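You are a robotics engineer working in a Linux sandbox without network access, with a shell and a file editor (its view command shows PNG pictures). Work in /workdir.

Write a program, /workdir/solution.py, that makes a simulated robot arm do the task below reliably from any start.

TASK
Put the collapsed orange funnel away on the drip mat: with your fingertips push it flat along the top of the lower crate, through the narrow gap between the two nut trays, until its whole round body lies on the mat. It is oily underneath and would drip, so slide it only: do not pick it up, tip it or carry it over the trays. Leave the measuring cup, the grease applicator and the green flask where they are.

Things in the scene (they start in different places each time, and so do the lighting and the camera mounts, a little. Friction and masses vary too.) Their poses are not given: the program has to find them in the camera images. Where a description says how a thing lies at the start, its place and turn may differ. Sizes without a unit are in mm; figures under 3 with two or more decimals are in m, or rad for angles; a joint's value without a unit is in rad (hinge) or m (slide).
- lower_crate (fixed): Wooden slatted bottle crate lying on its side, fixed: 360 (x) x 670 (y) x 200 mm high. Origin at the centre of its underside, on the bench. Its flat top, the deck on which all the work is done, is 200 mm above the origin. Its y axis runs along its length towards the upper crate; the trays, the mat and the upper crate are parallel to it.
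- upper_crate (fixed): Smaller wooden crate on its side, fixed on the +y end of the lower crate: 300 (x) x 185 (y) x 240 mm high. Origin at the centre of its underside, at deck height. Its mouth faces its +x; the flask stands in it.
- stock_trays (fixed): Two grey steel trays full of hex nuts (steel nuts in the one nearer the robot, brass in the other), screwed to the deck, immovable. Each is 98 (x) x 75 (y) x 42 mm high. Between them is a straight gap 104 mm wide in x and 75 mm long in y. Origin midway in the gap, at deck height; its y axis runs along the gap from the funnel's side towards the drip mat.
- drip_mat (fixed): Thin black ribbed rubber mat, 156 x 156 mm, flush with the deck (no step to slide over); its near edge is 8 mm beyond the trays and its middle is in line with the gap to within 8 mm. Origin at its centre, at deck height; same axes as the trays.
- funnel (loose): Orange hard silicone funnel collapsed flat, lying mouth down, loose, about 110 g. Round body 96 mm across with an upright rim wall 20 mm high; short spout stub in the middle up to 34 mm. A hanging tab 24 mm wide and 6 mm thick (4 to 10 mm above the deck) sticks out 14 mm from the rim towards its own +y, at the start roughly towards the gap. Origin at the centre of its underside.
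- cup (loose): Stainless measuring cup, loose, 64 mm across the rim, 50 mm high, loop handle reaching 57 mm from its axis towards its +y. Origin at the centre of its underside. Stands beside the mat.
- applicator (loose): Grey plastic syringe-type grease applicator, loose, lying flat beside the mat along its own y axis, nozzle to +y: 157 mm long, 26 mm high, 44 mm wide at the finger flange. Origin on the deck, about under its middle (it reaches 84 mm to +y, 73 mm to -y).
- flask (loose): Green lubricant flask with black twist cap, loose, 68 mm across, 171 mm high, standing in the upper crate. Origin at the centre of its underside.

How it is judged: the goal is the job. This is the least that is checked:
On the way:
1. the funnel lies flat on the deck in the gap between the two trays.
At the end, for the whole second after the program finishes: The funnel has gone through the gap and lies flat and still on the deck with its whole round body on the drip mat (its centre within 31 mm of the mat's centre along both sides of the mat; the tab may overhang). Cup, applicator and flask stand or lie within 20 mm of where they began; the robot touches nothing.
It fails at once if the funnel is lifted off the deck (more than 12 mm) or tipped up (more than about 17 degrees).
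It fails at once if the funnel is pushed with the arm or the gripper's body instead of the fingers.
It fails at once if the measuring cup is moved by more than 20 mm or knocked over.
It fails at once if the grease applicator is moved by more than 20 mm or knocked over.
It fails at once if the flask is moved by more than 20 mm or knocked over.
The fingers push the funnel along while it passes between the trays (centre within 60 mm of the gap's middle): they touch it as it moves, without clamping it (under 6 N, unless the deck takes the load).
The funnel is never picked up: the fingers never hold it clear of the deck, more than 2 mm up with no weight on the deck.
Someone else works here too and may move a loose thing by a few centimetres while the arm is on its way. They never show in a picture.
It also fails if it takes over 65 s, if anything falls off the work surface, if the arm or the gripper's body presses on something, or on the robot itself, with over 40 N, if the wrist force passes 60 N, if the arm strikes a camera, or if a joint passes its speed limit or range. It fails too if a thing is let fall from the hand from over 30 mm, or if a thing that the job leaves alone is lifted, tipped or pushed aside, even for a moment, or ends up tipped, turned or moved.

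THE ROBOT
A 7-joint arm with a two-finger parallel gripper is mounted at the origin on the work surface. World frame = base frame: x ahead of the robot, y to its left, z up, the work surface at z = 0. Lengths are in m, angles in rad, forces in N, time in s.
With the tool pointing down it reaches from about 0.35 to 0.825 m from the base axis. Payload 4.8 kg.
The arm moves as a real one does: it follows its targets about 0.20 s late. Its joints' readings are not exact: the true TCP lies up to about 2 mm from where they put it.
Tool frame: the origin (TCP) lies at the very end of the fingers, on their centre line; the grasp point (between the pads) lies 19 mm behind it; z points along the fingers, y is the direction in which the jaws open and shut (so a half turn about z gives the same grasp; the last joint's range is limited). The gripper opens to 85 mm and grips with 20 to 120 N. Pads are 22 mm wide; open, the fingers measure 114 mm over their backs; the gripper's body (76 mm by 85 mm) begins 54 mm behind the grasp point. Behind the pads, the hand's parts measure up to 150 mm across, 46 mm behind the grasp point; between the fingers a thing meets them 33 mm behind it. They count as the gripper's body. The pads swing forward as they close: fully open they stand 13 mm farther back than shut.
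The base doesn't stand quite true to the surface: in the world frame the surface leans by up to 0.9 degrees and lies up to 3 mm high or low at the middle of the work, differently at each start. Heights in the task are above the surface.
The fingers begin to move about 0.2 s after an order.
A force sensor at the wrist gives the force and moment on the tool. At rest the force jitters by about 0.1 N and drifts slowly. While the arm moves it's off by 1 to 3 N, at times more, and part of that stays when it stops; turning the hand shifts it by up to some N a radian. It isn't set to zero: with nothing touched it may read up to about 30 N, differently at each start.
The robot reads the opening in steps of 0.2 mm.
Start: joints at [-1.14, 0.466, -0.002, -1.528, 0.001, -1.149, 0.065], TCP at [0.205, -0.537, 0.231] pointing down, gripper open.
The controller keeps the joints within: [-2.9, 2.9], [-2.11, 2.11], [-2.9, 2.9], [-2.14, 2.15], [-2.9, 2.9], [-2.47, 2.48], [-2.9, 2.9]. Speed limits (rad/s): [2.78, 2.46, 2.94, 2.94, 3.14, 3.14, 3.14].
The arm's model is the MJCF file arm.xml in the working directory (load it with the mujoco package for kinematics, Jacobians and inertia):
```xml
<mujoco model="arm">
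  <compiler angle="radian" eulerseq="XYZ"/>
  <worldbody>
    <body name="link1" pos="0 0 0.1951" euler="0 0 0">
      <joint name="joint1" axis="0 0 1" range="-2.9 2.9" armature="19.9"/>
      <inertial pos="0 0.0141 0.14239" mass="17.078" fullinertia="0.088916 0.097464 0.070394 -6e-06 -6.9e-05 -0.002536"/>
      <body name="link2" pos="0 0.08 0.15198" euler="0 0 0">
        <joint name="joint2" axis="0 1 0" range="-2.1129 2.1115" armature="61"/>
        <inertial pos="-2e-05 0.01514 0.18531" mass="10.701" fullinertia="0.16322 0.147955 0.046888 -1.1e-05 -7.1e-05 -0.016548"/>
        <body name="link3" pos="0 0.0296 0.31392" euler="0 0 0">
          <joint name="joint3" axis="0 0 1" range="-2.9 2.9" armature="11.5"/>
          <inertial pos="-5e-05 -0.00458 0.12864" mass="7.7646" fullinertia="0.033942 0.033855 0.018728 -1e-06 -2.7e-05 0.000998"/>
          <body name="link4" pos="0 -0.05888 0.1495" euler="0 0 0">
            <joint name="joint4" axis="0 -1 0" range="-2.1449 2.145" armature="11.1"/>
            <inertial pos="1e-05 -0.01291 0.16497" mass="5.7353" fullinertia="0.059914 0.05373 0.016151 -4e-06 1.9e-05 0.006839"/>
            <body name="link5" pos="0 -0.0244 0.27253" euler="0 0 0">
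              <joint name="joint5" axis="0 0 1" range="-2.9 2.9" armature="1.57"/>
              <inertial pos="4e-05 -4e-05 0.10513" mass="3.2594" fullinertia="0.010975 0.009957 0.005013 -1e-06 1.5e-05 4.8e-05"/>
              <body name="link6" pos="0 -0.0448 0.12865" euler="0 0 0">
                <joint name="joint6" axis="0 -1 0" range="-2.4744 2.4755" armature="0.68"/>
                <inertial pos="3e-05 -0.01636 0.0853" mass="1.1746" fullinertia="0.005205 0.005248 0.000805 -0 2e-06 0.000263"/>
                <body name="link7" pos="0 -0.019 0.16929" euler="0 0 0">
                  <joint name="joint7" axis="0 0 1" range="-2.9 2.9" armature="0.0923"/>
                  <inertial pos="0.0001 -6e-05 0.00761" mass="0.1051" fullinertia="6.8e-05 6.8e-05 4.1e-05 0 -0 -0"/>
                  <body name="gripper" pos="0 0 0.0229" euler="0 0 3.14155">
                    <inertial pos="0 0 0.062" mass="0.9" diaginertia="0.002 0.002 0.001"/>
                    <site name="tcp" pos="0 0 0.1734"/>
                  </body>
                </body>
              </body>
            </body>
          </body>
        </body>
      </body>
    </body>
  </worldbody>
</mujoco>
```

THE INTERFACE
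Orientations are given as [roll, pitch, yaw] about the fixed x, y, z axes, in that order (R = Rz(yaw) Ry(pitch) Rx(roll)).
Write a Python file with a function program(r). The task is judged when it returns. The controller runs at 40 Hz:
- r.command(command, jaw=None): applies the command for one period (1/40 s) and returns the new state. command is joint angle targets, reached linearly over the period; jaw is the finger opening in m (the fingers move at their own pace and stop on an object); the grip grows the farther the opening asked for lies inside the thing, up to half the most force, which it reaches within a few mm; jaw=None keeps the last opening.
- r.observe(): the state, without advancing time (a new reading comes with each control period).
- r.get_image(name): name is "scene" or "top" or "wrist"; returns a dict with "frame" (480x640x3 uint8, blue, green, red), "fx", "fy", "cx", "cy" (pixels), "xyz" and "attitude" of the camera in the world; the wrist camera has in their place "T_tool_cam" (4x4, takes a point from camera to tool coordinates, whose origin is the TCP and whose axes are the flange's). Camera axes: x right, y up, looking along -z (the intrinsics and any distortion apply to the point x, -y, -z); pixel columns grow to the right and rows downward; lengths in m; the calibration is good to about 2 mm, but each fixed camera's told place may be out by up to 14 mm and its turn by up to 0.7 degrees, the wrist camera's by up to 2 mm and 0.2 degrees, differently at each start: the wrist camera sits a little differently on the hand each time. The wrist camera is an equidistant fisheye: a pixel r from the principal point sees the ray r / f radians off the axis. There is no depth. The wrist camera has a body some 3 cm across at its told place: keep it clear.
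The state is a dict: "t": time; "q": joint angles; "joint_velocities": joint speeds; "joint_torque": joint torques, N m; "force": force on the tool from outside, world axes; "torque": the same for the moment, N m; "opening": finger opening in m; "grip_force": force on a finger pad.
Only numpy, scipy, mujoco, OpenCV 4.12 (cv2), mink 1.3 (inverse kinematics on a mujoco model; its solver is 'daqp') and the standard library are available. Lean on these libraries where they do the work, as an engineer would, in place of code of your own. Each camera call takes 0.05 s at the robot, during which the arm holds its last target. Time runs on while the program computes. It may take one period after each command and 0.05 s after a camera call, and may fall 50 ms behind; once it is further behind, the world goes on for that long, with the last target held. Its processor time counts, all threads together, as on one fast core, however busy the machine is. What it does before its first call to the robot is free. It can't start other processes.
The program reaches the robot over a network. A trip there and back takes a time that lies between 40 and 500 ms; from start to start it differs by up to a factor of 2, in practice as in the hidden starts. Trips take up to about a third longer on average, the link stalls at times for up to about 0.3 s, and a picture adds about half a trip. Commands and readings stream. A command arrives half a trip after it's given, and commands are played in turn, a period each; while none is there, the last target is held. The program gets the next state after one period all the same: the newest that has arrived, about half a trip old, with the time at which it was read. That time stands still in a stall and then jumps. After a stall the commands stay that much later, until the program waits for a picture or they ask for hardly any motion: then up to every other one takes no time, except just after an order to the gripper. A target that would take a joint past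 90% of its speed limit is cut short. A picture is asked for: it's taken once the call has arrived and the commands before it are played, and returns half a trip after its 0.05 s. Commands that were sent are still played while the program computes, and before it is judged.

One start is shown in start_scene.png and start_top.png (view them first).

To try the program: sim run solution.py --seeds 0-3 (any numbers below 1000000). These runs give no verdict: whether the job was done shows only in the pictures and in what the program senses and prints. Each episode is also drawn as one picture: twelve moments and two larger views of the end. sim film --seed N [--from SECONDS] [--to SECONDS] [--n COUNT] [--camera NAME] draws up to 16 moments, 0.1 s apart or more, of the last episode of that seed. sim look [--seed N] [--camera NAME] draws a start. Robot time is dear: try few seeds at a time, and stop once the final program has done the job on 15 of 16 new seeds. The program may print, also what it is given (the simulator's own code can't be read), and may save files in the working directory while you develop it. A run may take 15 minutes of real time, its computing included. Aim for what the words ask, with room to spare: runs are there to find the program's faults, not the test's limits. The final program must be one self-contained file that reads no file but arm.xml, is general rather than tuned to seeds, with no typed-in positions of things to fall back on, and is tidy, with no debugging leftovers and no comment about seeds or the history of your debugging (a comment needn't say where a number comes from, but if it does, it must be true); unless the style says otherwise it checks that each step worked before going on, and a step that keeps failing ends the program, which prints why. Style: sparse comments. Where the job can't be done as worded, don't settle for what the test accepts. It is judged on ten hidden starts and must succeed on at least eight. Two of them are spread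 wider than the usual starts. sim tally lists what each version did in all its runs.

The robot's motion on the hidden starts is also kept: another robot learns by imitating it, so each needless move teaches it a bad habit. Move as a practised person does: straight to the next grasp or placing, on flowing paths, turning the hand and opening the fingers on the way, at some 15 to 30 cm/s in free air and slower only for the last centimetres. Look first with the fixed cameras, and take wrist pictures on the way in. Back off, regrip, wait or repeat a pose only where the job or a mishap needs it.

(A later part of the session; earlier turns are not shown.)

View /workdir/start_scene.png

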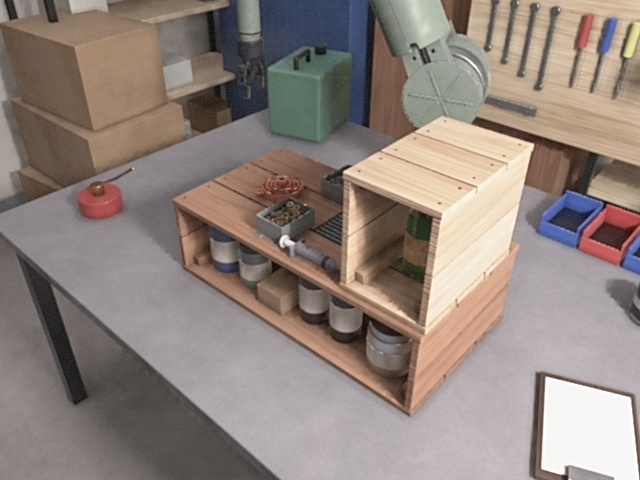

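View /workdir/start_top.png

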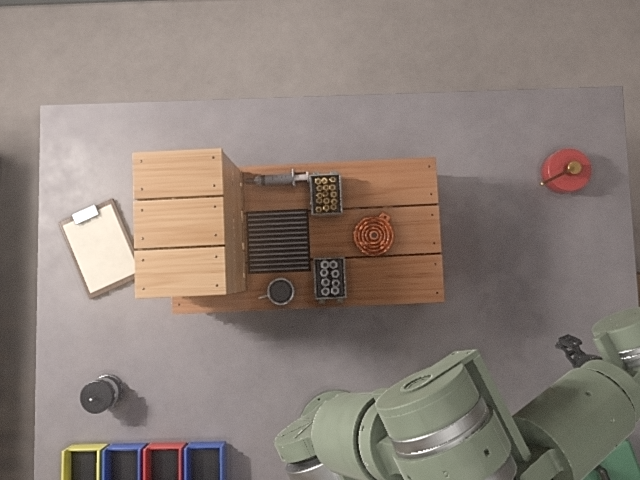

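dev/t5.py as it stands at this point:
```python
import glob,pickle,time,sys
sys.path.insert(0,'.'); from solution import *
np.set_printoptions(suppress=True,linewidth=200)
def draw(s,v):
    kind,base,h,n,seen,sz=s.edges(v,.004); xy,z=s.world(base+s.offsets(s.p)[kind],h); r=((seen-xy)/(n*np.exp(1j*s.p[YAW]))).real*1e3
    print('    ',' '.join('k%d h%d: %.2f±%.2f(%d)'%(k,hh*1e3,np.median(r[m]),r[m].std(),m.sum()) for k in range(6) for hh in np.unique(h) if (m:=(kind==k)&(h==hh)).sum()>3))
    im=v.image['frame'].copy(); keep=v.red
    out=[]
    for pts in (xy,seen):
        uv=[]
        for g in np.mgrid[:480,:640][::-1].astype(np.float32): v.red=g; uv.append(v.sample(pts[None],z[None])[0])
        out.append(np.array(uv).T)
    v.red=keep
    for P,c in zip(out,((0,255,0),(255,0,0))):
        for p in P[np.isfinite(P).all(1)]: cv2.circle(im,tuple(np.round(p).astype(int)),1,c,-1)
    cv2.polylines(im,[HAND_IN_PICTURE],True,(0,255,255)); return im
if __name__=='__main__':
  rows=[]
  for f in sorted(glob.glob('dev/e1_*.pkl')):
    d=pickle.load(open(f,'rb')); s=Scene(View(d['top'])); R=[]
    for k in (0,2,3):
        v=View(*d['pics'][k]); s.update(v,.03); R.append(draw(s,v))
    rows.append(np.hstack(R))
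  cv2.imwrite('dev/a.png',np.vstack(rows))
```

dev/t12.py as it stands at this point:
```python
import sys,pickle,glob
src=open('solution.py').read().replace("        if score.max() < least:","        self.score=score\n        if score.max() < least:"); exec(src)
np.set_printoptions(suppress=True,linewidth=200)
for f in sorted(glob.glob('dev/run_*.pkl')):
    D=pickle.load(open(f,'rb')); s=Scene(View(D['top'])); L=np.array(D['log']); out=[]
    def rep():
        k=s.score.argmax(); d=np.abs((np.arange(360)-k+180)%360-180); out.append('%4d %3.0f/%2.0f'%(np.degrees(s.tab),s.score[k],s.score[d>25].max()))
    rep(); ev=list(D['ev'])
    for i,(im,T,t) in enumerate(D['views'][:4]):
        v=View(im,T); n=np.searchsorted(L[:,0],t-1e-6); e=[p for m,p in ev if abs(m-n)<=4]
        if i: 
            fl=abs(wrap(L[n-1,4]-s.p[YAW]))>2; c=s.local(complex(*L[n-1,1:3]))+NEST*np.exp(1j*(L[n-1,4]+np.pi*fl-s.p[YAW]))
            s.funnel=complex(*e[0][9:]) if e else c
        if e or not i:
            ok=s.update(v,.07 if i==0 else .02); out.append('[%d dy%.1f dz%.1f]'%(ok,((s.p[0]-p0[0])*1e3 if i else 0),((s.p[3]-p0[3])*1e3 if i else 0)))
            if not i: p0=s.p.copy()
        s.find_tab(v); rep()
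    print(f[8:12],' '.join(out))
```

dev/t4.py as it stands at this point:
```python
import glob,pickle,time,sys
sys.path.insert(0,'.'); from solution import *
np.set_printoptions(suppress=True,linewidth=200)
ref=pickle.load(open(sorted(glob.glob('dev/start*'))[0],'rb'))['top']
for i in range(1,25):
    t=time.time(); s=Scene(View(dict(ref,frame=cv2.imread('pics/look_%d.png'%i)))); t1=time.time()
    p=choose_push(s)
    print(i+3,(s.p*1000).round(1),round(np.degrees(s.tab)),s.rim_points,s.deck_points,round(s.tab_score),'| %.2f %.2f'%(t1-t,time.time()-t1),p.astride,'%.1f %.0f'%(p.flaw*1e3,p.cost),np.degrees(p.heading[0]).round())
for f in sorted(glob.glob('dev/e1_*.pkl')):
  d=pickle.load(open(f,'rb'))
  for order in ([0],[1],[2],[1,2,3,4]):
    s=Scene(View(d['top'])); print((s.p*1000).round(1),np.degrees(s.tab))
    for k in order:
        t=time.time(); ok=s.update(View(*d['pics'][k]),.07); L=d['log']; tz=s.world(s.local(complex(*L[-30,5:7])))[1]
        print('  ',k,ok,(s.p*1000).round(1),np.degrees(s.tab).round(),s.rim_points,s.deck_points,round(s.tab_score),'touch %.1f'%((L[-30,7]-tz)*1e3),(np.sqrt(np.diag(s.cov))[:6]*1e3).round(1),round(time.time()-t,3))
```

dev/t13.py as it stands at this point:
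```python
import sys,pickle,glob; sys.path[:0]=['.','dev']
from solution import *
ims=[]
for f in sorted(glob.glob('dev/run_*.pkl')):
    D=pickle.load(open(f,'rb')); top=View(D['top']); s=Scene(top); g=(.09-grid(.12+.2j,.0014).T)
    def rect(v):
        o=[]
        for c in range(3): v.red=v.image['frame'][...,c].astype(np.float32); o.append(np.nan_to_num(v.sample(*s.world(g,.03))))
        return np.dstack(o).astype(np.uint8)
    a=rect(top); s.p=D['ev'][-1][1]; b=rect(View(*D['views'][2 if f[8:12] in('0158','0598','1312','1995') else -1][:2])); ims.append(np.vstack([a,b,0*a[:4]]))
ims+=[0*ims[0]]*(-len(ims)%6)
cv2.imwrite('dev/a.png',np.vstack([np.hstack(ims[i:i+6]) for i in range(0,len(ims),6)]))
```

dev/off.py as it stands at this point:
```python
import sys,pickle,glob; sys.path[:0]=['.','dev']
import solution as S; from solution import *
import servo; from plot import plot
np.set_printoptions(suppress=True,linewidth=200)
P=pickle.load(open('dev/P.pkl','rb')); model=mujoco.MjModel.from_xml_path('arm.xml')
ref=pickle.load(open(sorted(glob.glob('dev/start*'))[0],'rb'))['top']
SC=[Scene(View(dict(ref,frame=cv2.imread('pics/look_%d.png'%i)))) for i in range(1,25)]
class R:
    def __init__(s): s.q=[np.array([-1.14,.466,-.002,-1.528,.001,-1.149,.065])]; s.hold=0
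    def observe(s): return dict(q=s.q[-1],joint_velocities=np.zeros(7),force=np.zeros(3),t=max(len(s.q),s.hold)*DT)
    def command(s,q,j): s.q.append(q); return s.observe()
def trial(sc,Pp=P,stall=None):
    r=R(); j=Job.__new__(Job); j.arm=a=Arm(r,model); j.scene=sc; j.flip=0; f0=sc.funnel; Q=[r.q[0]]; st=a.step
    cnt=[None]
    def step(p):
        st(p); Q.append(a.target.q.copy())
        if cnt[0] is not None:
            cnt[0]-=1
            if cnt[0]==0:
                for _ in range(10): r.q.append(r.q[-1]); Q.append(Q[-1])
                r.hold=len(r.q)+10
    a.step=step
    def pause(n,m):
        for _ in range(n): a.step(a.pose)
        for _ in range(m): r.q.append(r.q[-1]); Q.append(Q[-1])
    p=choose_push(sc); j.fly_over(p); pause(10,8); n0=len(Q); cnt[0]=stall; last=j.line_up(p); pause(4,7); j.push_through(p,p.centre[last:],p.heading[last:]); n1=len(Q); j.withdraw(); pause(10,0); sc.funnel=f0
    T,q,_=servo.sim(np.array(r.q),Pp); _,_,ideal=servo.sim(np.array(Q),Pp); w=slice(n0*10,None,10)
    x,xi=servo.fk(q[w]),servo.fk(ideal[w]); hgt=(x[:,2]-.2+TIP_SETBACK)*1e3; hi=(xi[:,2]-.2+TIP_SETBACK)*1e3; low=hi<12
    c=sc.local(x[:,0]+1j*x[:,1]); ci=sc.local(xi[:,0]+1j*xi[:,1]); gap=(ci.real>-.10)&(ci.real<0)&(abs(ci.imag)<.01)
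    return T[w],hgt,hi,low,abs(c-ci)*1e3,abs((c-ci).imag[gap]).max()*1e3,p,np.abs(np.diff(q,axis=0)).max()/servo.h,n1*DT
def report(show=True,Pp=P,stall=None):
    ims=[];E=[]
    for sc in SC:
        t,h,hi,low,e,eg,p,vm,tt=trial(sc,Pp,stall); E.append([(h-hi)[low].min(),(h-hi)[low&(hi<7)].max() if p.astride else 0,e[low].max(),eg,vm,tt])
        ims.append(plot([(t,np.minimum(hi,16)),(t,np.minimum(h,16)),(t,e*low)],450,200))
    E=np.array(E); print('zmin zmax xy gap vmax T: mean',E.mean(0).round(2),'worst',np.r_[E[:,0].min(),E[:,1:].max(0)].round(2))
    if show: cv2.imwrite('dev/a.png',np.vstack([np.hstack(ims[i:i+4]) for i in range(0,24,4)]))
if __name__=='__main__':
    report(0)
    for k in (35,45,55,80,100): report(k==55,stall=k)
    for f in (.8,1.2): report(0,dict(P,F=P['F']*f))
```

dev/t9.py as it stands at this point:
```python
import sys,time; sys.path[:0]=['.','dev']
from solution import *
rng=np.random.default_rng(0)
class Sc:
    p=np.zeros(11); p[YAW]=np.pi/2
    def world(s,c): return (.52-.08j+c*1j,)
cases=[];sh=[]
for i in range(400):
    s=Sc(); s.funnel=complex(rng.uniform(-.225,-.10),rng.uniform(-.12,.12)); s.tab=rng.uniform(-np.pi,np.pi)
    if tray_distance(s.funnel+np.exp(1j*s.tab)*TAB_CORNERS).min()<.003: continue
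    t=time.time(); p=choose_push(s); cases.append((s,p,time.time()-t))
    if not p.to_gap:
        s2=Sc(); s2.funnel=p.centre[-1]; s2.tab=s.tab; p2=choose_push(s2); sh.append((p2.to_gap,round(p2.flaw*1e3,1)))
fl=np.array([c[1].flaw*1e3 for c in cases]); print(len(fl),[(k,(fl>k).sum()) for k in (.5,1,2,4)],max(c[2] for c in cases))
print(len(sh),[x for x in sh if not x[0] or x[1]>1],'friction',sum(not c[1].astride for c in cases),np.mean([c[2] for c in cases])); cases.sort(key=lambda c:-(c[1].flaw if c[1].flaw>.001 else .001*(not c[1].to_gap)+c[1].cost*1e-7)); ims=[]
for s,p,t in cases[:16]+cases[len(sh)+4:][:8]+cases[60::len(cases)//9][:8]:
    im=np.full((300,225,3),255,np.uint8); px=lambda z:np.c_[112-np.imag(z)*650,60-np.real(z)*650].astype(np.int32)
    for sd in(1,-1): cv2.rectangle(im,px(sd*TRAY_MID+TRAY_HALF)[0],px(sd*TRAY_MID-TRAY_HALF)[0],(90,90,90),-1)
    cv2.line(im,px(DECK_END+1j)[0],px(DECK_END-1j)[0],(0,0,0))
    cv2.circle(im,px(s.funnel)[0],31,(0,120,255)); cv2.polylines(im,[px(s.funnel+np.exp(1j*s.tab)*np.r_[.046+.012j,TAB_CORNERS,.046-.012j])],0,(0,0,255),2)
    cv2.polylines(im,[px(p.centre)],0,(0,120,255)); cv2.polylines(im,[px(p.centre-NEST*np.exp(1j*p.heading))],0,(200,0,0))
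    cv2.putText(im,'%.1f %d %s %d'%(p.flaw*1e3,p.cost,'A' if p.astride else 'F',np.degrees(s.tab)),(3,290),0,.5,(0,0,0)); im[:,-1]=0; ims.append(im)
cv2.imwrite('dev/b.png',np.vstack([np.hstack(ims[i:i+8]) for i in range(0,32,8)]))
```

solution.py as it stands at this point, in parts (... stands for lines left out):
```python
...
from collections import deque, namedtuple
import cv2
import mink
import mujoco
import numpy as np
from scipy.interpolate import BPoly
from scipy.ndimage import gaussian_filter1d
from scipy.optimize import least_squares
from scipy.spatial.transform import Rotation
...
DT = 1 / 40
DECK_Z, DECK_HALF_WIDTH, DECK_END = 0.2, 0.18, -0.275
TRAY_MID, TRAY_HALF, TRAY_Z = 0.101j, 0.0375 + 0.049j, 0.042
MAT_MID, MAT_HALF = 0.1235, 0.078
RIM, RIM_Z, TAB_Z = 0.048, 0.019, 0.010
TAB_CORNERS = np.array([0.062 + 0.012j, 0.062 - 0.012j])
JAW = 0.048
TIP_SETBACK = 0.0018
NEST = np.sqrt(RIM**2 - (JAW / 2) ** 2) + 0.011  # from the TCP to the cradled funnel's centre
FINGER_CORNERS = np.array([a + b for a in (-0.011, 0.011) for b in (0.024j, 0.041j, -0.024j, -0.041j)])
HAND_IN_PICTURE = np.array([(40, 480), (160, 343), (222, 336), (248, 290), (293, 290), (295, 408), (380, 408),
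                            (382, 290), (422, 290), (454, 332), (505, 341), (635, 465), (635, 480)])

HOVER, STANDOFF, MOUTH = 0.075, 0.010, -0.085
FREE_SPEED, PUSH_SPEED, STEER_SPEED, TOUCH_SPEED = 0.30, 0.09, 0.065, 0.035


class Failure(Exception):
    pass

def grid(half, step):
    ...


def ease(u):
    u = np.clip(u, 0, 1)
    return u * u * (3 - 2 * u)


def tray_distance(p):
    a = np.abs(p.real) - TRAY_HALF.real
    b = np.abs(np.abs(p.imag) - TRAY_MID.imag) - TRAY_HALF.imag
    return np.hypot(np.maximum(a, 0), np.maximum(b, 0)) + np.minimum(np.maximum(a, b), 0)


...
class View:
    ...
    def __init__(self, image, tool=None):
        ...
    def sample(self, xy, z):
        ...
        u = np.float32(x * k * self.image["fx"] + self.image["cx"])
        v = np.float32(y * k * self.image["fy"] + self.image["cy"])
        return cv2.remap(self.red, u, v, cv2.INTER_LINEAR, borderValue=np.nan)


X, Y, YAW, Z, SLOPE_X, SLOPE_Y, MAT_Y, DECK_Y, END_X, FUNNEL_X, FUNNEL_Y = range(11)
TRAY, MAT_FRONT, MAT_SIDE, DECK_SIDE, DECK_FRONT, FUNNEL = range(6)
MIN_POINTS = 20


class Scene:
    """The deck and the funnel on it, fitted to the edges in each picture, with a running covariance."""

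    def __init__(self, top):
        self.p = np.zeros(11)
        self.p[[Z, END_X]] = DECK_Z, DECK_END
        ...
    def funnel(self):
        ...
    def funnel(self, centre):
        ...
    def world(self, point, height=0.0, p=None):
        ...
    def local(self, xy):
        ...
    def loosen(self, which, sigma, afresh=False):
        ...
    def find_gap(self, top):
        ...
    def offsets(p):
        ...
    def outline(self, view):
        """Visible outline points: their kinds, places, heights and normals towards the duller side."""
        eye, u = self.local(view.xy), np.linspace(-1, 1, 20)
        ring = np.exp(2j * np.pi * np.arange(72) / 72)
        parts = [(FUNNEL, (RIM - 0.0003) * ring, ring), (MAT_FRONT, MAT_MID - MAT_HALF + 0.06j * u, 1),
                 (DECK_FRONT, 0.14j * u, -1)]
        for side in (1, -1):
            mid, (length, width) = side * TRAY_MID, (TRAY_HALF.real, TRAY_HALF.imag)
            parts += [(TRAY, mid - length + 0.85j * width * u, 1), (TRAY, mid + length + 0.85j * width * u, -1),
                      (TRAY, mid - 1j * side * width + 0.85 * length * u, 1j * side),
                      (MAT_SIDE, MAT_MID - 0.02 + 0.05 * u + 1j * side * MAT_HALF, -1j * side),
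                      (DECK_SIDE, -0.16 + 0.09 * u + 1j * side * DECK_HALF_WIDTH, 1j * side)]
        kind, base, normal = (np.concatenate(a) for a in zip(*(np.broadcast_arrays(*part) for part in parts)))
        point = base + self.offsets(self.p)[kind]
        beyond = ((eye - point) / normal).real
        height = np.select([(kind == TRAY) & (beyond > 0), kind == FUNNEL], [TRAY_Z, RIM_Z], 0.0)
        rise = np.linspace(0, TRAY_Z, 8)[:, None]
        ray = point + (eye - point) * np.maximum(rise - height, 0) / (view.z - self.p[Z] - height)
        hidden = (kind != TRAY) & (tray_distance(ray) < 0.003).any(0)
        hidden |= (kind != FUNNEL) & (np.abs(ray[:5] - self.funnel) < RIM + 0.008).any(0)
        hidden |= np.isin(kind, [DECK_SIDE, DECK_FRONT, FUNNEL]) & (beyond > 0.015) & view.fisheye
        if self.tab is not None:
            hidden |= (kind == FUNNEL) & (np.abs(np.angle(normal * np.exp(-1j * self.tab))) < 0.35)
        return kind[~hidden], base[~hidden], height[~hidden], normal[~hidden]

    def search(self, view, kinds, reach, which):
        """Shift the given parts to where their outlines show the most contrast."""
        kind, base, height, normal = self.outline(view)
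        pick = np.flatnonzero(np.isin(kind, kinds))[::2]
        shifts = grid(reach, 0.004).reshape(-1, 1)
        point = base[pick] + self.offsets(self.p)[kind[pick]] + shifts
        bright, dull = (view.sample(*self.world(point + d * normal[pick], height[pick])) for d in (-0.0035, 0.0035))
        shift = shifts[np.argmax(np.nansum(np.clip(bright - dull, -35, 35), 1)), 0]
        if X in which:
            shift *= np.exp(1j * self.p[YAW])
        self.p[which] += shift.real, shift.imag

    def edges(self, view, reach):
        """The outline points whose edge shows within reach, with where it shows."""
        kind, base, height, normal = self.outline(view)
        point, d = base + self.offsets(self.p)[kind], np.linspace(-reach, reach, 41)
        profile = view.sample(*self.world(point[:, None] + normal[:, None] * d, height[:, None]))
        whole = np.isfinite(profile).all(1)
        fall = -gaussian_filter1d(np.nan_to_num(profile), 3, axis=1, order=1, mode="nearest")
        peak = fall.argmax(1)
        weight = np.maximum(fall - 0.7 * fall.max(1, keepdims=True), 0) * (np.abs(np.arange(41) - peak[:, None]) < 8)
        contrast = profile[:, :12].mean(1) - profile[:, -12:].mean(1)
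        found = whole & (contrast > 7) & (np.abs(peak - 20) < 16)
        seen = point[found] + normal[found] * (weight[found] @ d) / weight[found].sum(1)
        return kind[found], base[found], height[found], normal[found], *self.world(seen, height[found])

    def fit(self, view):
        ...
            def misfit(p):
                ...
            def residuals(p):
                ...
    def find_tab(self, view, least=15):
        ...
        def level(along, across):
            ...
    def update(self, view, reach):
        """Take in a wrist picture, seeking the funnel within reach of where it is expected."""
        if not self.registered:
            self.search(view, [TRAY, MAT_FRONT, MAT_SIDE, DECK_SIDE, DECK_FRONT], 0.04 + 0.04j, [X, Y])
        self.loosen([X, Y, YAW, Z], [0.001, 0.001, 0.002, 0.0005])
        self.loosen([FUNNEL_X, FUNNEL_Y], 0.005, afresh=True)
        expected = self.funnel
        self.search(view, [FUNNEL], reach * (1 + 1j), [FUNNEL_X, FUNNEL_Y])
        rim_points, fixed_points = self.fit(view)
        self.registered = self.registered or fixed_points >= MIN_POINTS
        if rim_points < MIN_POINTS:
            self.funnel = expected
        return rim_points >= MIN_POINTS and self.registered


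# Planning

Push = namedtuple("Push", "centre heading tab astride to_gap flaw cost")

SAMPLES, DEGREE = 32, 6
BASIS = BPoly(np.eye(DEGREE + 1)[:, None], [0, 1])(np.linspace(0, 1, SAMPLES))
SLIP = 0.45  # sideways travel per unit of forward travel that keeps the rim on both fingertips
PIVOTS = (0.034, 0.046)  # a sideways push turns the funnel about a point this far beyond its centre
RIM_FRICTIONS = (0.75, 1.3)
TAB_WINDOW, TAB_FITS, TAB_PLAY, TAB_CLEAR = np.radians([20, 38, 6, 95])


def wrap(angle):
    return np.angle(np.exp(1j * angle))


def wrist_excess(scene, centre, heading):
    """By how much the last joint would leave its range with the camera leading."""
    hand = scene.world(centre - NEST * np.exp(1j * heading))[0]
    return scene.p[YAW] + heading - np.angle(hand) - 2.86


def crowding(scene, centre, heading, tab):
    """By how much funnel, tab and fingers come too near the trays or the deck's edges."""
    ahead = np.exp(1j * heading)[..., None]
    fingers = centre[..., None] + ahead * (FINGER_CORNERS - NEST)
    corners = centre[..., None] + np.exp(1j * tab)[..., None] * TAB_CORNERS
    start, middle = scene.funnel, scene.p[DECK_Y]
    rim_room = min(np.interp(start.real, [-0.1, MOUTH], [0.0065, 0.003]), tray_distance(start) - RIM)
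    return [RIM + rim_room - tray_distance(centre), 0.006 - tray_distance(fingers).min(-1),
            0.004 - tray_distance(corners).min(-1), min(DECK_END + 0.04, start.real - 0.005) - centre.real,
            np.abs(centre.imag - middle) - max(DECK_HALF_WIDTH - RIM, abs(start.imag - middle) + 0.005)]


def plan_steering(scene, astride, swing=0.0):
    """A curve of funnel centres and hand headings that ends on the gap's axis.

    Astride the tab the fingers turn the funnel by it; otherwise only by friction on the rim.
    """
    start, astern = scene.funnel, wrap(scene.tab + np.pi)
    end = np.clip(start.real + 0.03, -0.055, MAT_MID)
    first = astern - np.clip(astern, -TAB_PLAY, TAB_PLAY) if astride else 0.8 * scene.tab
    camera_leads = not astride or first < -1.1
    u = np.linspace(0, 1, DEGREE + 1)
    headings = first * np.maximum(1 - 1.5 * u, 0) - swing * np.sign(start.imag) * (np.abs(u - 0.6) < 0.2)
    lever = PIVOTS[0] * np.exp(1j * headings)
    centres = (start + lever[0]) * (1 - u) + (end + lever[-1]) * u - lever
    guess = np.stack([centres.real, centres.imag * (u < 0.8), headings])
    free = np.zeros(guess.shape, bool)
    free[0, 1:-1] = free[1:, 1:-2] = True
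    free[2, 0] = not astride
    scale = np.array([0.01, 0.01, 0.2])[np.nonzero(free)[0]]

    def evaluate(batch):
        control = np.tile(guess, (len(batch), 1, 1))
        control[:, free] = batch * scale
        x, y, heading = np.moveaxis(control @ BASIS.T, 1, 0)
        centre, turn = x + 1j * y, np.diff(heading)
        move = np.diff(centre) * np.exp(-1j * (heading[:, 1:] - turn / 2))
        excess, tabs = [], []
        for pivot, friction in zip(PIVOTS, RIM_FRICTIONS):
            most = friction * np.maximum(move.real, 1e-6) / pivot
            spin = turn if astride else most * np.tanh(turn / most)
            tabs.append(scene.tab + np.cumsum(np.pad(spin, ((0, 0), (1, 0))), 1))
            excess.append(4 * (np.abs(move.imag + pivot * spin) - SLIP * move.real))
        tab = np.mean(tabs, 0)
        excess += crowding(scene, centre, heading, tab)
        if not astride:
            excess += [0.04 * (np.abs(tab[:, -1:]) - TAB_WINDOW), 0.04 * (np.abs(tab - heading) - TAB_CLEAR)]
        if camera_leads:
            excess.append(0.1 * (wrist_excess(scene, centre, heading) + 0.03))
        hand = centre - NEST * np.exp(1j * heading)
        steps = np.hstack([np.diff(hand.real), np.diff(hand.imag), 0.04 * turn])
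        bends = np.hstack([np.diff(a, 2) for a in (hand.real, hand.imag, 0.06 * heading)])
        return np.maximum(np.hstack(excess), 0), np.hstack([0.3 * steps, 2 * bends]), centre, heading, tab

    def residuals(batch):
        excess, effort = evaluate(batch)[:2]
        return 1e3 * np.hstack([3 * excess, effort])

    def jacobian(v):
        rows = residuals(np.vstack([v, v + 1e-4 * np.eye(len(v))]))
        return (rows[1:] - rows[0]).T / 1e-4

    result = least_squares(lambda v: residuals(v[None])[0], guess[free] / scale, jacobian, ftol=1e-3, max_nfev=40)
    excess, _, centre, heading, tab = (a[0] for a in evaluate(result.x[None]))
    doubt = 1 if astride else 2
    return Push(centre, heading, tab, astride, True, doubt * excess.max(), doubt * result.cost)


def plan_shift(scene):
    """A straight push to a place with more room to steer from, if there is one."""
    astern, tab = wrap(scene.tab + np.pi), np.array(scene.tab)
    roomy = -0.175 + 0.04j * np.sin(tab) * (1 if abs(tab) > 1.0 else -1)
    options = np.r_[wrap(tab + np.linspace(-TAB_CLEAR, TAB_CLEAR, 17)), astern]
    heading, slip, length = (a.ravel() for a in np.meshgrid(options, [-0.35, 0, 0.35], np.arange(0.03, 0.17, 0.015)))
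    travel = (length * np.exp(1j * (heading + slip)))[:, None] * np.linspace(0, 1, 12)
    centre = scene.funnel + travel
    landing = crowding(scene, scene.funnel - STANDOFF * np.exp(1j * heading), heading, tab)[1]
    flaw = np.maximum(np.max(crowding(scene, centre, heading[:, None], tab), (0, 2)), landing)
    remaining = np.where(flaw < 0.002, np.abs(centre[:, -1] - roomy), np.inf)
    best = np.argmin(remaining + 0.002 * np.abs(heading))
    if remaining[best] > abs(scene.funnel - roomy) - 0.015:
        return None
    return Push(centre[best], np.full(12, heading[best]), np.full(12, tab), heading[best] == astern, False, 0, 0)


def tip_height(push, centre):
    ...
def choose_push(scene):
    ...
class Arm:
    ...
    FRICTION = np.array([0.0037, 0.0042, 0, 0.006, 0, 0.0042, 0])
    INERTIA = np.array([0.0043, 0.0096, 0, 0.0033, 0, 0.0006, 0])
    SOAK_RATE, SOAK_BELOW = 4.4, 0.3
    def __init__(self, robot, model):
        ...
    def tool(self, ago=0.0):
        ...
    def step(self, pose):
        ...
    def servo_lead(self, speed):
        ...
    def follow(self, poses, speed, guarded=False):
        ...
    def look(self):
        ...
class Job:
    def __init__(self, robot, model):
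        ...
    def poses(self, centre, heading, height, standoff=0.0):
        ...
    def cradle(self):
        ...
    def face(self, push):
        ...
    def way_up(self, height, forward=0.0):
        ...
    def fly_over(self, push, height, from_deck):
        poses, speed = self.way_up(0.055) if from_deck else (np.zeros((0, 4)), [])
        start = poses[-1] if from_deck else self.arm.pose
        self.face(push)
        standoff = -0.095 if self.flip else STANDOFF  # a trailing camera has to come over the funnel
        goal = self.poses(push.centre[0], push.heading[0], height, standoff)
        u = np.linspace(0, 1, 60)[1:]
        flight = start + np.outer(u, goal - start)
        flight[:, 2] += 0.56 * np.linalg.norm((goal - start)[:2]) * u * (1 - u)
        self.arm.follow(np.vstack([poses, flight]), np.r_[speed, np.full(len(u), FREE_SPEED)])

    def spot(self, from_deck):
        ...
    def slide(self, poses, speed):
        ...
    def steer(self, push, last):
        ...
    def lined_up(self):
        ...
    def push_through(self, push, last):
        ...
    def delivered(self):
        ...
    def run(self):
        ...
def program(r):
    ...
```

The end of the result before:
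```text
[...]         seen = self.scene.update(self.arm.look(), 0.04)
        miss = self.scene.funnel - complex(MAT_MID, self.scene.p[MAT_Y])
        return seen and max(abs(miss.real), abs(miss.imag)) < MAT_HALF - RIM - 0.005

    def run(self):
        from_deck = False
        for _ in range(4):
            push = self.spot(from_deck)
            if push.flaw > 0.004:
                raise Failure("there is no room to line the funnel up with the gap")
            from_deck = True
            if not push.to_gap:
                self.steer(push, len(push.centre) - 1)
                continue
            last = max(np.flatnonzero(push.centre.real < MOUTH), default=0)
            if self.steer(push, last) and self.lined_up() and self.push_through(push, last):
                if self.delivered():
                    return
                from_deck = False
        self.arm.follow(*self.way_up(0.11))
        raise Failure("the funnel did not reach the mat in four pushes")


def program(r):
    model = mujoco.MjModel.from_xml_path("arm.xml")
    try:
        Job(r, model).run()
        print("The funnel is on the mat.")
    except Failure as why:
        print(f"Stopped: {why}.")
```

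```bash
cd /workdir; cat > dev/t14.py <<'E'
import sys,pickle,glob; sys.path[:0]=['.','dev']
from solution import *
np.set_printoptions(suppress=True,linewidth=200)
rng=np.random.default_rng(1)
for f in sorted(glob.glob('dev/run_*.pkl')):
    D=pickle.load(open(f,'rb')); v=View(*D['views'][0][:2]); s=Scene(View(D['top'])); s.update(v,.07); ref=s.p.copy(); sg=np.sqrt(np.diag(s.cov))[:4]*1e3; bad=0; worst=0
    for k in range(8):
        s=Scene(View(D['top'])); e=.028*np.exp(2j*np.pi*rng.random()); s.p[:2]=ref[:2]+[e.real,e.imag]; s.funnel+=.045*np.exp(2j*np.pi*rng.random()); s.tab+=rng.normal()*.5
        ok=s.update(v,.07) and s.find_tab(v); bad+=not ok
        if ok: worst=max(worst,np.abs(s.p-ref)[[0,1,3,9,10]].max()*1e3)
    print(f[8:12],sg.round(1),'misses',bad,'worst %.1f'%worst)
E
python dev/t14.py
cat > dev/t15.py <<'E'
exec(open('dev/off.py').read().split("def report")[0].replace("last=j.line_up(p); pause(4,7); j.push_through(p,p.centre[last:],p.heading[last:]); n1=len(Q); j.withdraw()","last=max(np.flatnonzero(p.centre.real<MOUTH),default=0); j.steer(p,last); pause(4,7); j.push_through(p,last); n1=len(Q); a.follow(*j.way_up(.11)); print('q range',np.array(r.q).min(0).round(2),np.array(r.q).max(0).round(2))").replace("j.fly_over(p)","j.fly_over(p,HOVER,False)"))
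for xy,f,tab in (((.42,.08),-.14+.07j,1.57),((.40,.08),-.13+.1j,1.4),((.43,.1),-.13+.05j,.9),((.65,-.17),-.21-.11j,-1.57),((.40,.09),-.13+.09j,-1.2)):
    sc=SC[0]; sc.p[:3]=*xy,1.57; sc.funnel=f; sc.tab=tab
    t,h,hi,low,e,eg,p,vm,tt=trial(sc); print(p.astride,p.to_gap,'dz',(h-hi)[low].min().round(1),(h-hi)[low].max().round(1),'hmin',h.min().round(1),'xy',e[low].max().round(1),'gap',eg.round(1),vm.round(2))
E
OPENBLAS_NUM_THREADS=1 python dev/t15.py
```

```text
0158 [0.4 0.4 2.9 0.6] misses 0 worst 0.2
0598 [0.7 0.7 3.1 0.9] misses 0 worst 0.1
0912 [1.7 0.7 2.9 0.7] misses 0 worst 0.4
1130 [0.4 0.9 3.6 0.8] misses 0 worst 0.2
1198 [1.7 0.9 2.9 0.6] misses 0 worst 0.4
1312 [1.1 0.5 2.7 0.5] misses 0 worst 0.6
1346 [0.8 1.4 5.  0.9] misses 0 worst 43.4
1371 [0.3 0.4 3.2 0.5] misses 0 worst 0.1
1380 [0.5 0.7 3.1 0.6] misses 0 worst 0.2
1728 [0.5 0.5 3.  0.6] misses 0 worst 0.1
1995 [0.4 1.  3.6 0.7] misses 0 worst 0.7
2397 [0.3 0.8 3.4 0.7] misses 0 worst 0.2
3012 [0.2 0.4 2.3 0.4] misses 0 worst 0.1
3322 [0.4 0.6 2.8 0.7] misses 0 worst 0.1
3354 [0.3 0.2 2.3 0.3] misses 0 worst 0.2
4210 [1.6 1.2 3.8 1. ] misses 0 worst 0.4
4565 [0.2 0.3 2.6 0.5] misses 0 worst 0.2
5170 [0.3 0.4 2.3 0.4] misses 0 worst 0.2
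5339 [0.3 0.5 2.5 0.5] misses 0 worst 0.2
5631 [0.3 0.5 2.3 0.5] misses 0 worst 0.1
6270 [1.6 1.6 3.  0.7] misses 0 worst 0.5
9102 [0.4 0.5 2.9 0.7] misses 0 worst 37.1
9437 [1.6 1.7 3.9 1.4] misses 0 worst 0.3
q range [-1.15 -0.15 -0.71 -2.11 -0.03 -1.26 -1.54] [ 0.61  0.48  0.   -1.53  0.12 -0.92  0.07]
True True dz -1.0 1.4 hmin 5.1 xy 5.6 gap 0.7 1.2
q range [-1.15 -0.47 -1.94 -2.12 -0.59 -1.56 -1.54] [ 2.53  0.5   0.   -1.53  0.59 -0.92  1.1 ]
True True dz -1.7 2.1 hmin 4.3 xy 3.8 gap 0.3 3.23
q range [-1.15 -0.12 -0.37 -2.11 -0.   -1.29 -1.51] [ 0.48  0.48  0.   -1.53  0.05 -0.93  0.7 ]
True True dz -1.0 0.9 hmin 5.1 xy 3.6 gap 0.4 0.88
q range [-1.15  0.31 -0.62 -2.02 -0.83 -2.44 -0.44] [ 0.1   1.92  0.65  1.29  0.58 -0.61  1.14]
True True dz -57.6 49.8 hmin -59.3 xy 29.8 gap 1.3 3.89
q range [-1.15 -0.18 -0.98 -2.11 -0.06 -1.25 -1.51] [ 0.85  0.48  0.   -1.53  0.21 -0.93  0.07]
False True dz -1.0 2.4 hmin 8.3 xy 4.8 gap 1.1 1.86
```

```bash
cd /workdir; cat > dev/t16.py <<'E'
import sys,pickle,glob; sys.path[:0]=['.','dev']
from solution import *
from t5 import draw
np.set_printoptions(suppress=True,linewidth=200)
rng=np.random.default_rng(1); rows=[]
for f in ('1346','9102'):
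    D=pickle.load(open('dev/run_%s.pkl'%f,'rb')); v=View(*D['views'][0][:2]); s=Scene(View(D['top'])); s.update(v,.07); ref=s.p.copy(); R=[draw(s,v)]
    for k in range(40):
        s=Scene(View(D['top'])); e=.028*np.exp(2j*np.pi*rng.random()); s.p[:2]=ref[:2]+[e.real,e.imag]; s.funnel+=.045*np.exp(2j*np.pi*rng.random()); f0=s.funnel
        ok=s.update(v,.07)
        if np.abs(s.p-ref)[:2].max()>.005:
            print(np.round(e,3),np.round(f0,3),((s.p-ref)*1e3).round(),(np.sqrt(np.diag(s.cov))[:2]*1e3).round(1)); R.append(draw(s,v))
    rows.append(np.hstack((R*2)[:2]))
cv2.imwrite('dev/a.png',np.vstack(rows))
E
python dev/t16.py | grep -v ' k[0-9]'
```

View /workdir/dev/a.png

```text
(0.013-0.025j) (-0.161+0.112j) [ -0. -43.   1.   3.   4. -17.   0.   1.   1.  43.   0.] [0.5 0.7]
(0.001-0.028j) (-0.167+0.077j) [ -0. -43.  -1.   2.   4. -16.   0.   0.   1.  43.   0.] [0.5 0.5]
-0.028j (-0.131+0.131j) [ -0. -43.   0.   3.   4. -17.   0.   0.   1.  43.   0.] [0.5 0.7]
(-0.027-0.007j) (-0.131+0.132j) [ -0. -43.   3.   3.   3. -17.   0.   1.   1.  43.   0.] [0.5 0.8]
(-0.023-0.015j) (-0.126+0.132j) [ -0. -42.   3.   3.   3. -17.   0.   0.   1.  43.   0.] [0.5 0.8]
(0.015-0.024j) (-0.168+0.085j) [ -0. -41.  -7.  -1.   5. -13.   0.   1.   1. -44.  -2.] [0.4 0.5]
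(0.014-0.024j) (-0.132+0.131j) [ -0. -43.   0.   3.   4. -17.   0.   0.   1.  43.   0.] [0.5 0.7]
(0.014-0.024j) (-0.105-0.036j) [ -3. -37.  -0.  -0.  -2.  -2.  -0.  -0.   0.  37.  -1.] [0.4 0.4]
(0.028-0.001j) (-0.145-0.008j) [ -3. -37.  -0.  -0.  -2.  -2.  -0.  -0.   0.  37.  -1.] [0.4 0.4]
(0.028-0.005j) (-0.139-0.097j) [ -3. -37.   1.  -0.  -2.  -2.  -0.  -0.   0.  37.  -0.] [0.4 0.4]
```

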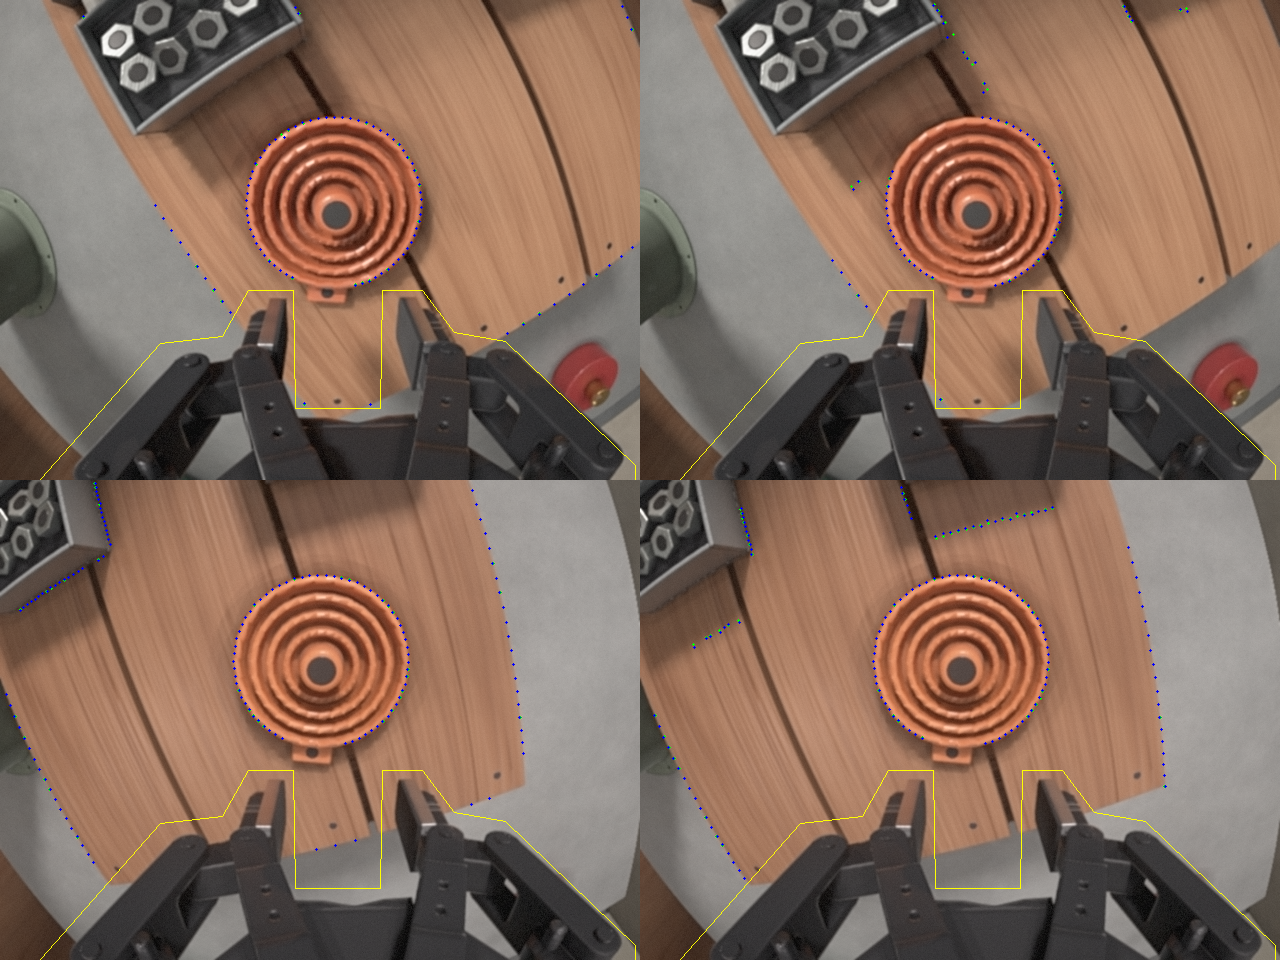

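```bash
cd /workdir; python - <<'E'
s=open('solution.py').read()
def rep(a,b):
    global s
    assert a in s,a
    s=s.replace(a,b)
rep("MIN_POINTS = 20\n","MIN_POINTS = 20\nSHADE = np.array([1.5, 1.5, 1.5, 1.5, 1.5, 1.0])  # by kind: the least ratio across an edge that is no mere shadow\n")
rep("        shift = shifts[np.argmax(np.nansum(np.clip(bright - dull, -35, 35), 1)), 0]\n",
    "        contrast = np.clip(bright - SHADE[kind[pick]] * dull, -3, 35)\n        shift = shifts[np.argmax(np.nansum(contrast, 1)), 0]\n")
rep("""        contrast = profile[:, :12].mean(1) - profile[:, -12:].mean(1)
        found = whole & (contrast > 7) & (np.abs(peak - 20) < 16)
""","""        bright, dull = profile[:, :12].mean(1), profile[:, -12:].mean(1)
        found = whole & (bright > np.maximum(dull + 7, SHADE[kind] * dull)) & (np.abs(peak - 20) < 16)
""")
a=s.index("        if not self.registered:\n"); b=s.index("# Planning")
s=s[:a]+'''        before = self.p.copy(), self.cov.copy()
        if not self.registered:
            self.search(view, [TRAY, MAT_FRONT, MAT_SIDE, DECK_SIDE, DECK_FRONT], 0.036 + 0.036j, [X, Y])
        self.loosen([X, Y, YAW, Z], [0.001, 0.001, 0.002, 0.0005])
        self.loosen([FUNNEL_X, FUNNEL_Y], 0.005, afresh=True)
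        self.search(view, [FUNNEL], reach * (1 + 1j), [FUNNEL_X, FUNNEL_Y])
        rim_points, fixed_points = self.fit(view)
        placed = fixed_points >= MIN_POINTS and np.sqrt(self.cov[X, X] + self.cov[Y, Y]) < 0.004
        if rim_points >= MIN_POINTS and (placed or self.registered):
            self.registered = True
            return True
        self.p, self.cov = before
        return False


'''+s[b:]
rep("HOVER, STANDOFF, MOUTH =","REACH = 0.31, 0.80\nHOVER, STANDOFF, MOUTH =")
a=s.index("def crowding("); b=s.index("def plan_steering")
s=s[:a]+'''def hand_crowding(scene, centre, heading):
    """By how much the fingers come too near the trays or the hand leaves the arm's reach."""
    ahead = np.exp(1j * heading)
    hand = centre - NEST * ahead
    radius = np.abs(scene.world(hand)[0])
    room = tray_distance(hand[..., None] + ahead[..., None] * FINGER_CORNERS).min(-1)
    return np.max([0.006 - room, REACH[0] - radius, radius - REACH[1]], 0)


def crowding(scene, centre, heading, tab):
    """By how much hand, rim and tab come too near the trays or the deck's edges."""
    corners = centre[..., None] + np.exp(1j * tab)[..., None] * TAB_CORNERS
    start, middle = scene.funnel, scene.p[DECK_Y]
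    rim_room = min(np.interp(start.real, [-0.1, MOUTH], [0.0065, 0.003]), tray_distance(start) - RIM)
    return [hand_crowding(scene, centre, heading), RIM + rim_room - tray_distance(centre),
            0.004 - tray_distance(corners).min(-1), min(DECK_END + 0.04, start.real - 0.005) - centre.real,
            np.abs(centre.imag - middle) - max(DECK_HALF_WIDTH - RIM, abs(start.imag - middle) + 0.005)]


'''+s[b:]
rep("    landing = crowding(scene, scene.funnel - STANDOFF * np.exp(1j * heading), heading, tab)[1]","    landing = hand_crowding(scene, scene.funnel - STANDOFF * np.exp(1j * heading), heading)")
rep("""        u = np.linspace(0, 1, 60)[1:]
        flight""","""        goal[:2] *= np.clip(np.hypot(*goal[:2]), REACH[0], REACH[1] - 0.2 * (height - HOVER)) / np.hypot(*goal[:2])
        u = np.linspace(0, 1, 60)[1:]
        flight""")
rep("(np.abs(np.angle(normal * np.exp(-1j * self.tab))) < 0.35)","(np.abs(wrap(np.angle(normal) - self.tab)) < 0.35)")
w='''def wrap(angle):
    return np.angle(np.exp(1j * angle))


'''
rep(w,""); rep("def tray_distance(p):",w+"def tray_distance(p):")
open('solution.py','w').write(s)
s=open('dev/t9.py').read()
s=s.replace("    def world(s,c): return (.52-.08j+c*1j,)","    def world(s,c): return (s.o+c*1j,)").replace("s=Sc(); s.funnel=complex(rng","s=Sc(); s.o=complex(rng.uniform(.4,.65),rng.uniform(-.17,.09)); s.funnel=complex(rng").replace("s2=Sc();","s2=Sc(); s2.o=s.o;").replace("    t=time.time(); p=choose","    if not .35<abs(s.world(s.funnel)[0])<.8: continue\n    t=time.time(); p=choose").replace("range(400)","range(800)").replace("rng.uniform(-.225,-.10)","rng.uniform(-.225,-.095)")
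s+="\nfor s,p,t in cases[:10]: print(np.round([s.o,s.funnel],3),round(abs(s.world(s.funnel)[0]),3),round(np.degrees(s.tab)),round(p.flaw*1e3,1))\n"
open('dev/t9.py','w').write(s)
E
sed -i 's/range(8)/range(30)/' dev/t14.py; export OPENBLAS_NUM_THREADS=1; python dev/t14.py; python dev/t9.py; python dev/t12.py | cut -c1-110; python dev/t4.py | head -24 | cut -c1-10 | wc -l
```

```text
0158 [0.4 0.5 3.1 0.6] misses 0 worst 0.6
0598 [0.7 0.7 3.1 0.9] misses 0 worst 0.2
0912 [1.7 0.7 2.9 0.7] misses 0 worst 0.4
1130 [0.4 0.8 3.6 0.8] misses 0 worst 0.2
1198 [1.7 0.9 2.9 0.6] misses 0 worst 0.5
1312 [1.1 0.5 2.7 0.5] misses 0 worst 0.3
1346 [0.8 1.4 5.  0.9] misses 0 worst 11.2
1371 [0.3 0.4 3.2 0.5] misses 0 worst 0.3
1380 [0.5 0.7 3.1 0.6] misses 0 worst 0.2
1728 [0.5 0.5 2.9 0.6] misses 0 worst 0.1
1995 [0.4 1.  3.6 0.7] misses 0 worst 0.3
2397 [0.4 0.8 3.4 0.7] misses 0 worst 0.1
3012 [0.2 0.4 2.3 0.4] misses 0 worst 0.1
3322 [0.4 0.6 2.9 0.7] misses 0 worst 0.1
3354 [0.3 0.2 2.3 0.3] misses 0 worst 0.3
4210 [1.6 1.2 3.8 1. ] misses 0 worst 0.5
4565 [0.2 0.3 2.6 0.5] misses 0 worst 0.2
5170 [0.3 0.4 2.3 0.4] misses 0 worst 0.3
5339 [0.3 0.5 2.5 0.5] misses 0 worst 0.2
5631 [0.3 0.5 2.3 0.5] misses 0 worst 0.2
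6270 [1.6 1.6 3.  0.7] misses 0 worst 0.5
9102 [0.4 0.5 2.9 0.7] misses 0 worst 0.1
9437 [1.6 1.7 3.9 1.4] misses 0 worst 0.5
782 [(0.5, np.int64(80)), (1, np.int64(12)), (2, np.int64(12)), (4, np.int64(12))] 0.0774695873260498
87 [(True, np.float64(40.3)), (True, np.float64(2.5))] friction 338 0.02136288640444236
[ 0.613-0.094j -0.19 -0.108j] 0.775 -84 23.9
[ 0.441-0.035j -0.1  -0.091j] 0.549 -44 14.8
[ 0.445-0.048j -0.096-0.116j] 0.58 -46 14.4
[ 0.496+0.089j -0.097+0.045j] 0.451 54 13.2
[ 0.604-0.169j -0.114-0.112j] 0.77 83 12.1
[ 0.638-0.139j -0.104-0.074j] 0.752 139 11.4
[ 0.616-0.086j -0.217-0.118j] 0.795 106 11.0
[ 0.624-0.148j -0.099-0.077j] 0.743 -60 8.1
[ 0.641-0.051j -0.101-0.113j] 0.768 -156 6.6
[ 0.504-0.076j -0.103+0.035j] 0.502 32 5.4
0158   37  12/ 4 [1 dy0.0 dz0.0]   36  55/ 8 [1 dy-0.6 dz0.4]  162  31/ 0 [1 dy-0.7 dz1.1]  169  71/-15  169  
0598   50  10/ 2 [1 dy0.0 dz0.0]   50  72/ 1 [1 dy1.3 dz-0.6]   34  83/ 2 [1 dy0.8 dz0.6]   25  82/-21 -136  1
0912  -23  11/ 1 [1 dy0.0 dz0.0]  -23  96/-0 [1 dy-1.3 dz0.4]  -13  92/ 1 [1 dy-0.9 dz1.0]   -9  99/-29
1130   90   8/ 2 [1 dy0.0 dz0.0]   92  76/-0 [1 dy0.6 dz-0.4]  166  66/ 2 [1 dy1.1 dz-0.2]  177  71/-18
1198  179   6/ 1 [1 dy0.0 dz0.0]  178  53/ 0 [1 dy-0.4 dz0.8]  176  43/ 1 [1 dy0.0 dz1.7]  176  90/-29
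1312   96   9/ 1 [1 dy0.0 dz0.0]   96  96/-0 [1 dy-1.9 dz0.1]  164  67/ 1 [1 dy-1.9 dz0.4]  169  88/-26  169  
1346  144   8/ 1 [1 dy0.0 dz0.0]  145  74/ 0 [1 dy-0.0 dz-0.0]  155  97/ 1 [1 dy-0.7 dz0.7]  172 101/-30
1371  -72   6/ 1 [1 dy0.0 dz0.0]  -72  79/ 1 -167  53/ 0 [1 dy-1.7 dz-0.0] -169  93/ 0
1380  131  11/ 3 [1 dy0.0 dz0.0]  131  80/ 0 [1 dy-1.1 dz0.1]  173  64/ 3 [1 dy-1.0 dz0.8]  169  89/-19
1728  161  10/ 1 [1 dy0.0 dz0.0]  162  76/ 0 [1 dy-0.3 dz0.5] -167  49/ 1 [1 dy-0.2 dz1.7]  170  91/-26
1995  -95  12/ 1 [1 dy0.0 dz0.0]  -95  91/-0 -167  44/ 0 [0 dy0.0 dz0.0] -170 118/ 0 -170   2/ 0
2397   99   8/ 2 [1 dy0.0 dz0.0]   99  59/ 0 [1 dy-0.9 dz-0.6]  169  30/ 1 [1 dy0.3 dz0.5]  174  88/-20
3012  -76  12/ 2 [1 dy0.0 dz0.0]  -75  72/ 0 -174  85/ 0 [1 dy-1.2 dz1.0] -169  92/ 0
3322 -133   9/ 1 [1 dy0.0 dz0.0] -133  52/-0 [1 dy0.6 dz-0.5] -169  59/12 [1 dy0.2 dz0.3] -171  82/-21
3354 -131  10/ 1 [1 dy0.0 dz0.0] -131  89/ 5 [1 dy-1.0 dz-0.4] -136  71/-0 [1 dy-1.0 dz-0.8] -167  77/ 0 [1 dy
4210  -72  13/ 1 [1 dy0.0 dz0.0]  -72  73/-0 [1 dy1.4 dz-1.0]  -28  40/ 0 [1 dy0.5 dz-0.9]  -14  77/-25
4565  -55  10/ 2 [1 dy0.0 dz0.0]  -55  71/-0 -166 100/ 0 [1 dy-0.8 dz-0.8] -169  81/ 0
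5170   80  11/ 1 [1 dy0.0 dz0.0]   81  50/-0 [1 dy0.0 dz0.0] -166  44/ 2 [1 dy0.3 dz0.2]  170 100/-28
5339  -68  11/ 2 [1 dy0.0 dz0.0]  -68  86/-0 -167  55/ 0 [1 dy-0.0 dz0.7] -172  87/ 0
5631  -89  11/ 1 [1 dy0.0 dz0.0]  -90  50/ 3 -177  98/ 0 [1 dy-1.2 dz0.1] -169  90/ 0
6270  167   8/ 2 [1 dy0.0 dz0.0]  165  60/ 0 [1 dy-0.2 dz1.1]  173  35/ 5 [1 dy-0.6 dz1.2]  174  53/-10
9102  157   7/ 0 [1 dy0.0 dz0.0]  157  77/ 0 [1 dy-0.1 dz0.2] -171  91/ 2 [1 dy-0.7 dz1.0]  170  86/-18
9437   11   7/ 1 [1 dy0.0 dz0.0]   11  78/-0 [1 dy-2.9 dz-0.4]   10  70/ 0 [1 dy-1.2 dz0.6]   19  92/-18
0
Traceback (most recent call last):
  File "/workdir/dev/t4.py", line 8, in <module>
    print(i+3,(s.p*1000).round(1),round(np.degrees(s.tab)),s.rim_points,s.deck_points,round(s.tab_score),'| %.2f %.2f'%(t1-t,time.time()-t1),p.astride,'%.1f %.0f'%(p.flaw*1e3,p.cost),np.degrees(p.heading[0]).round())
                                                           ^^^^^^^^^^^^
AttributeError: 'Scene' object has no attribute 'rim_points'
```

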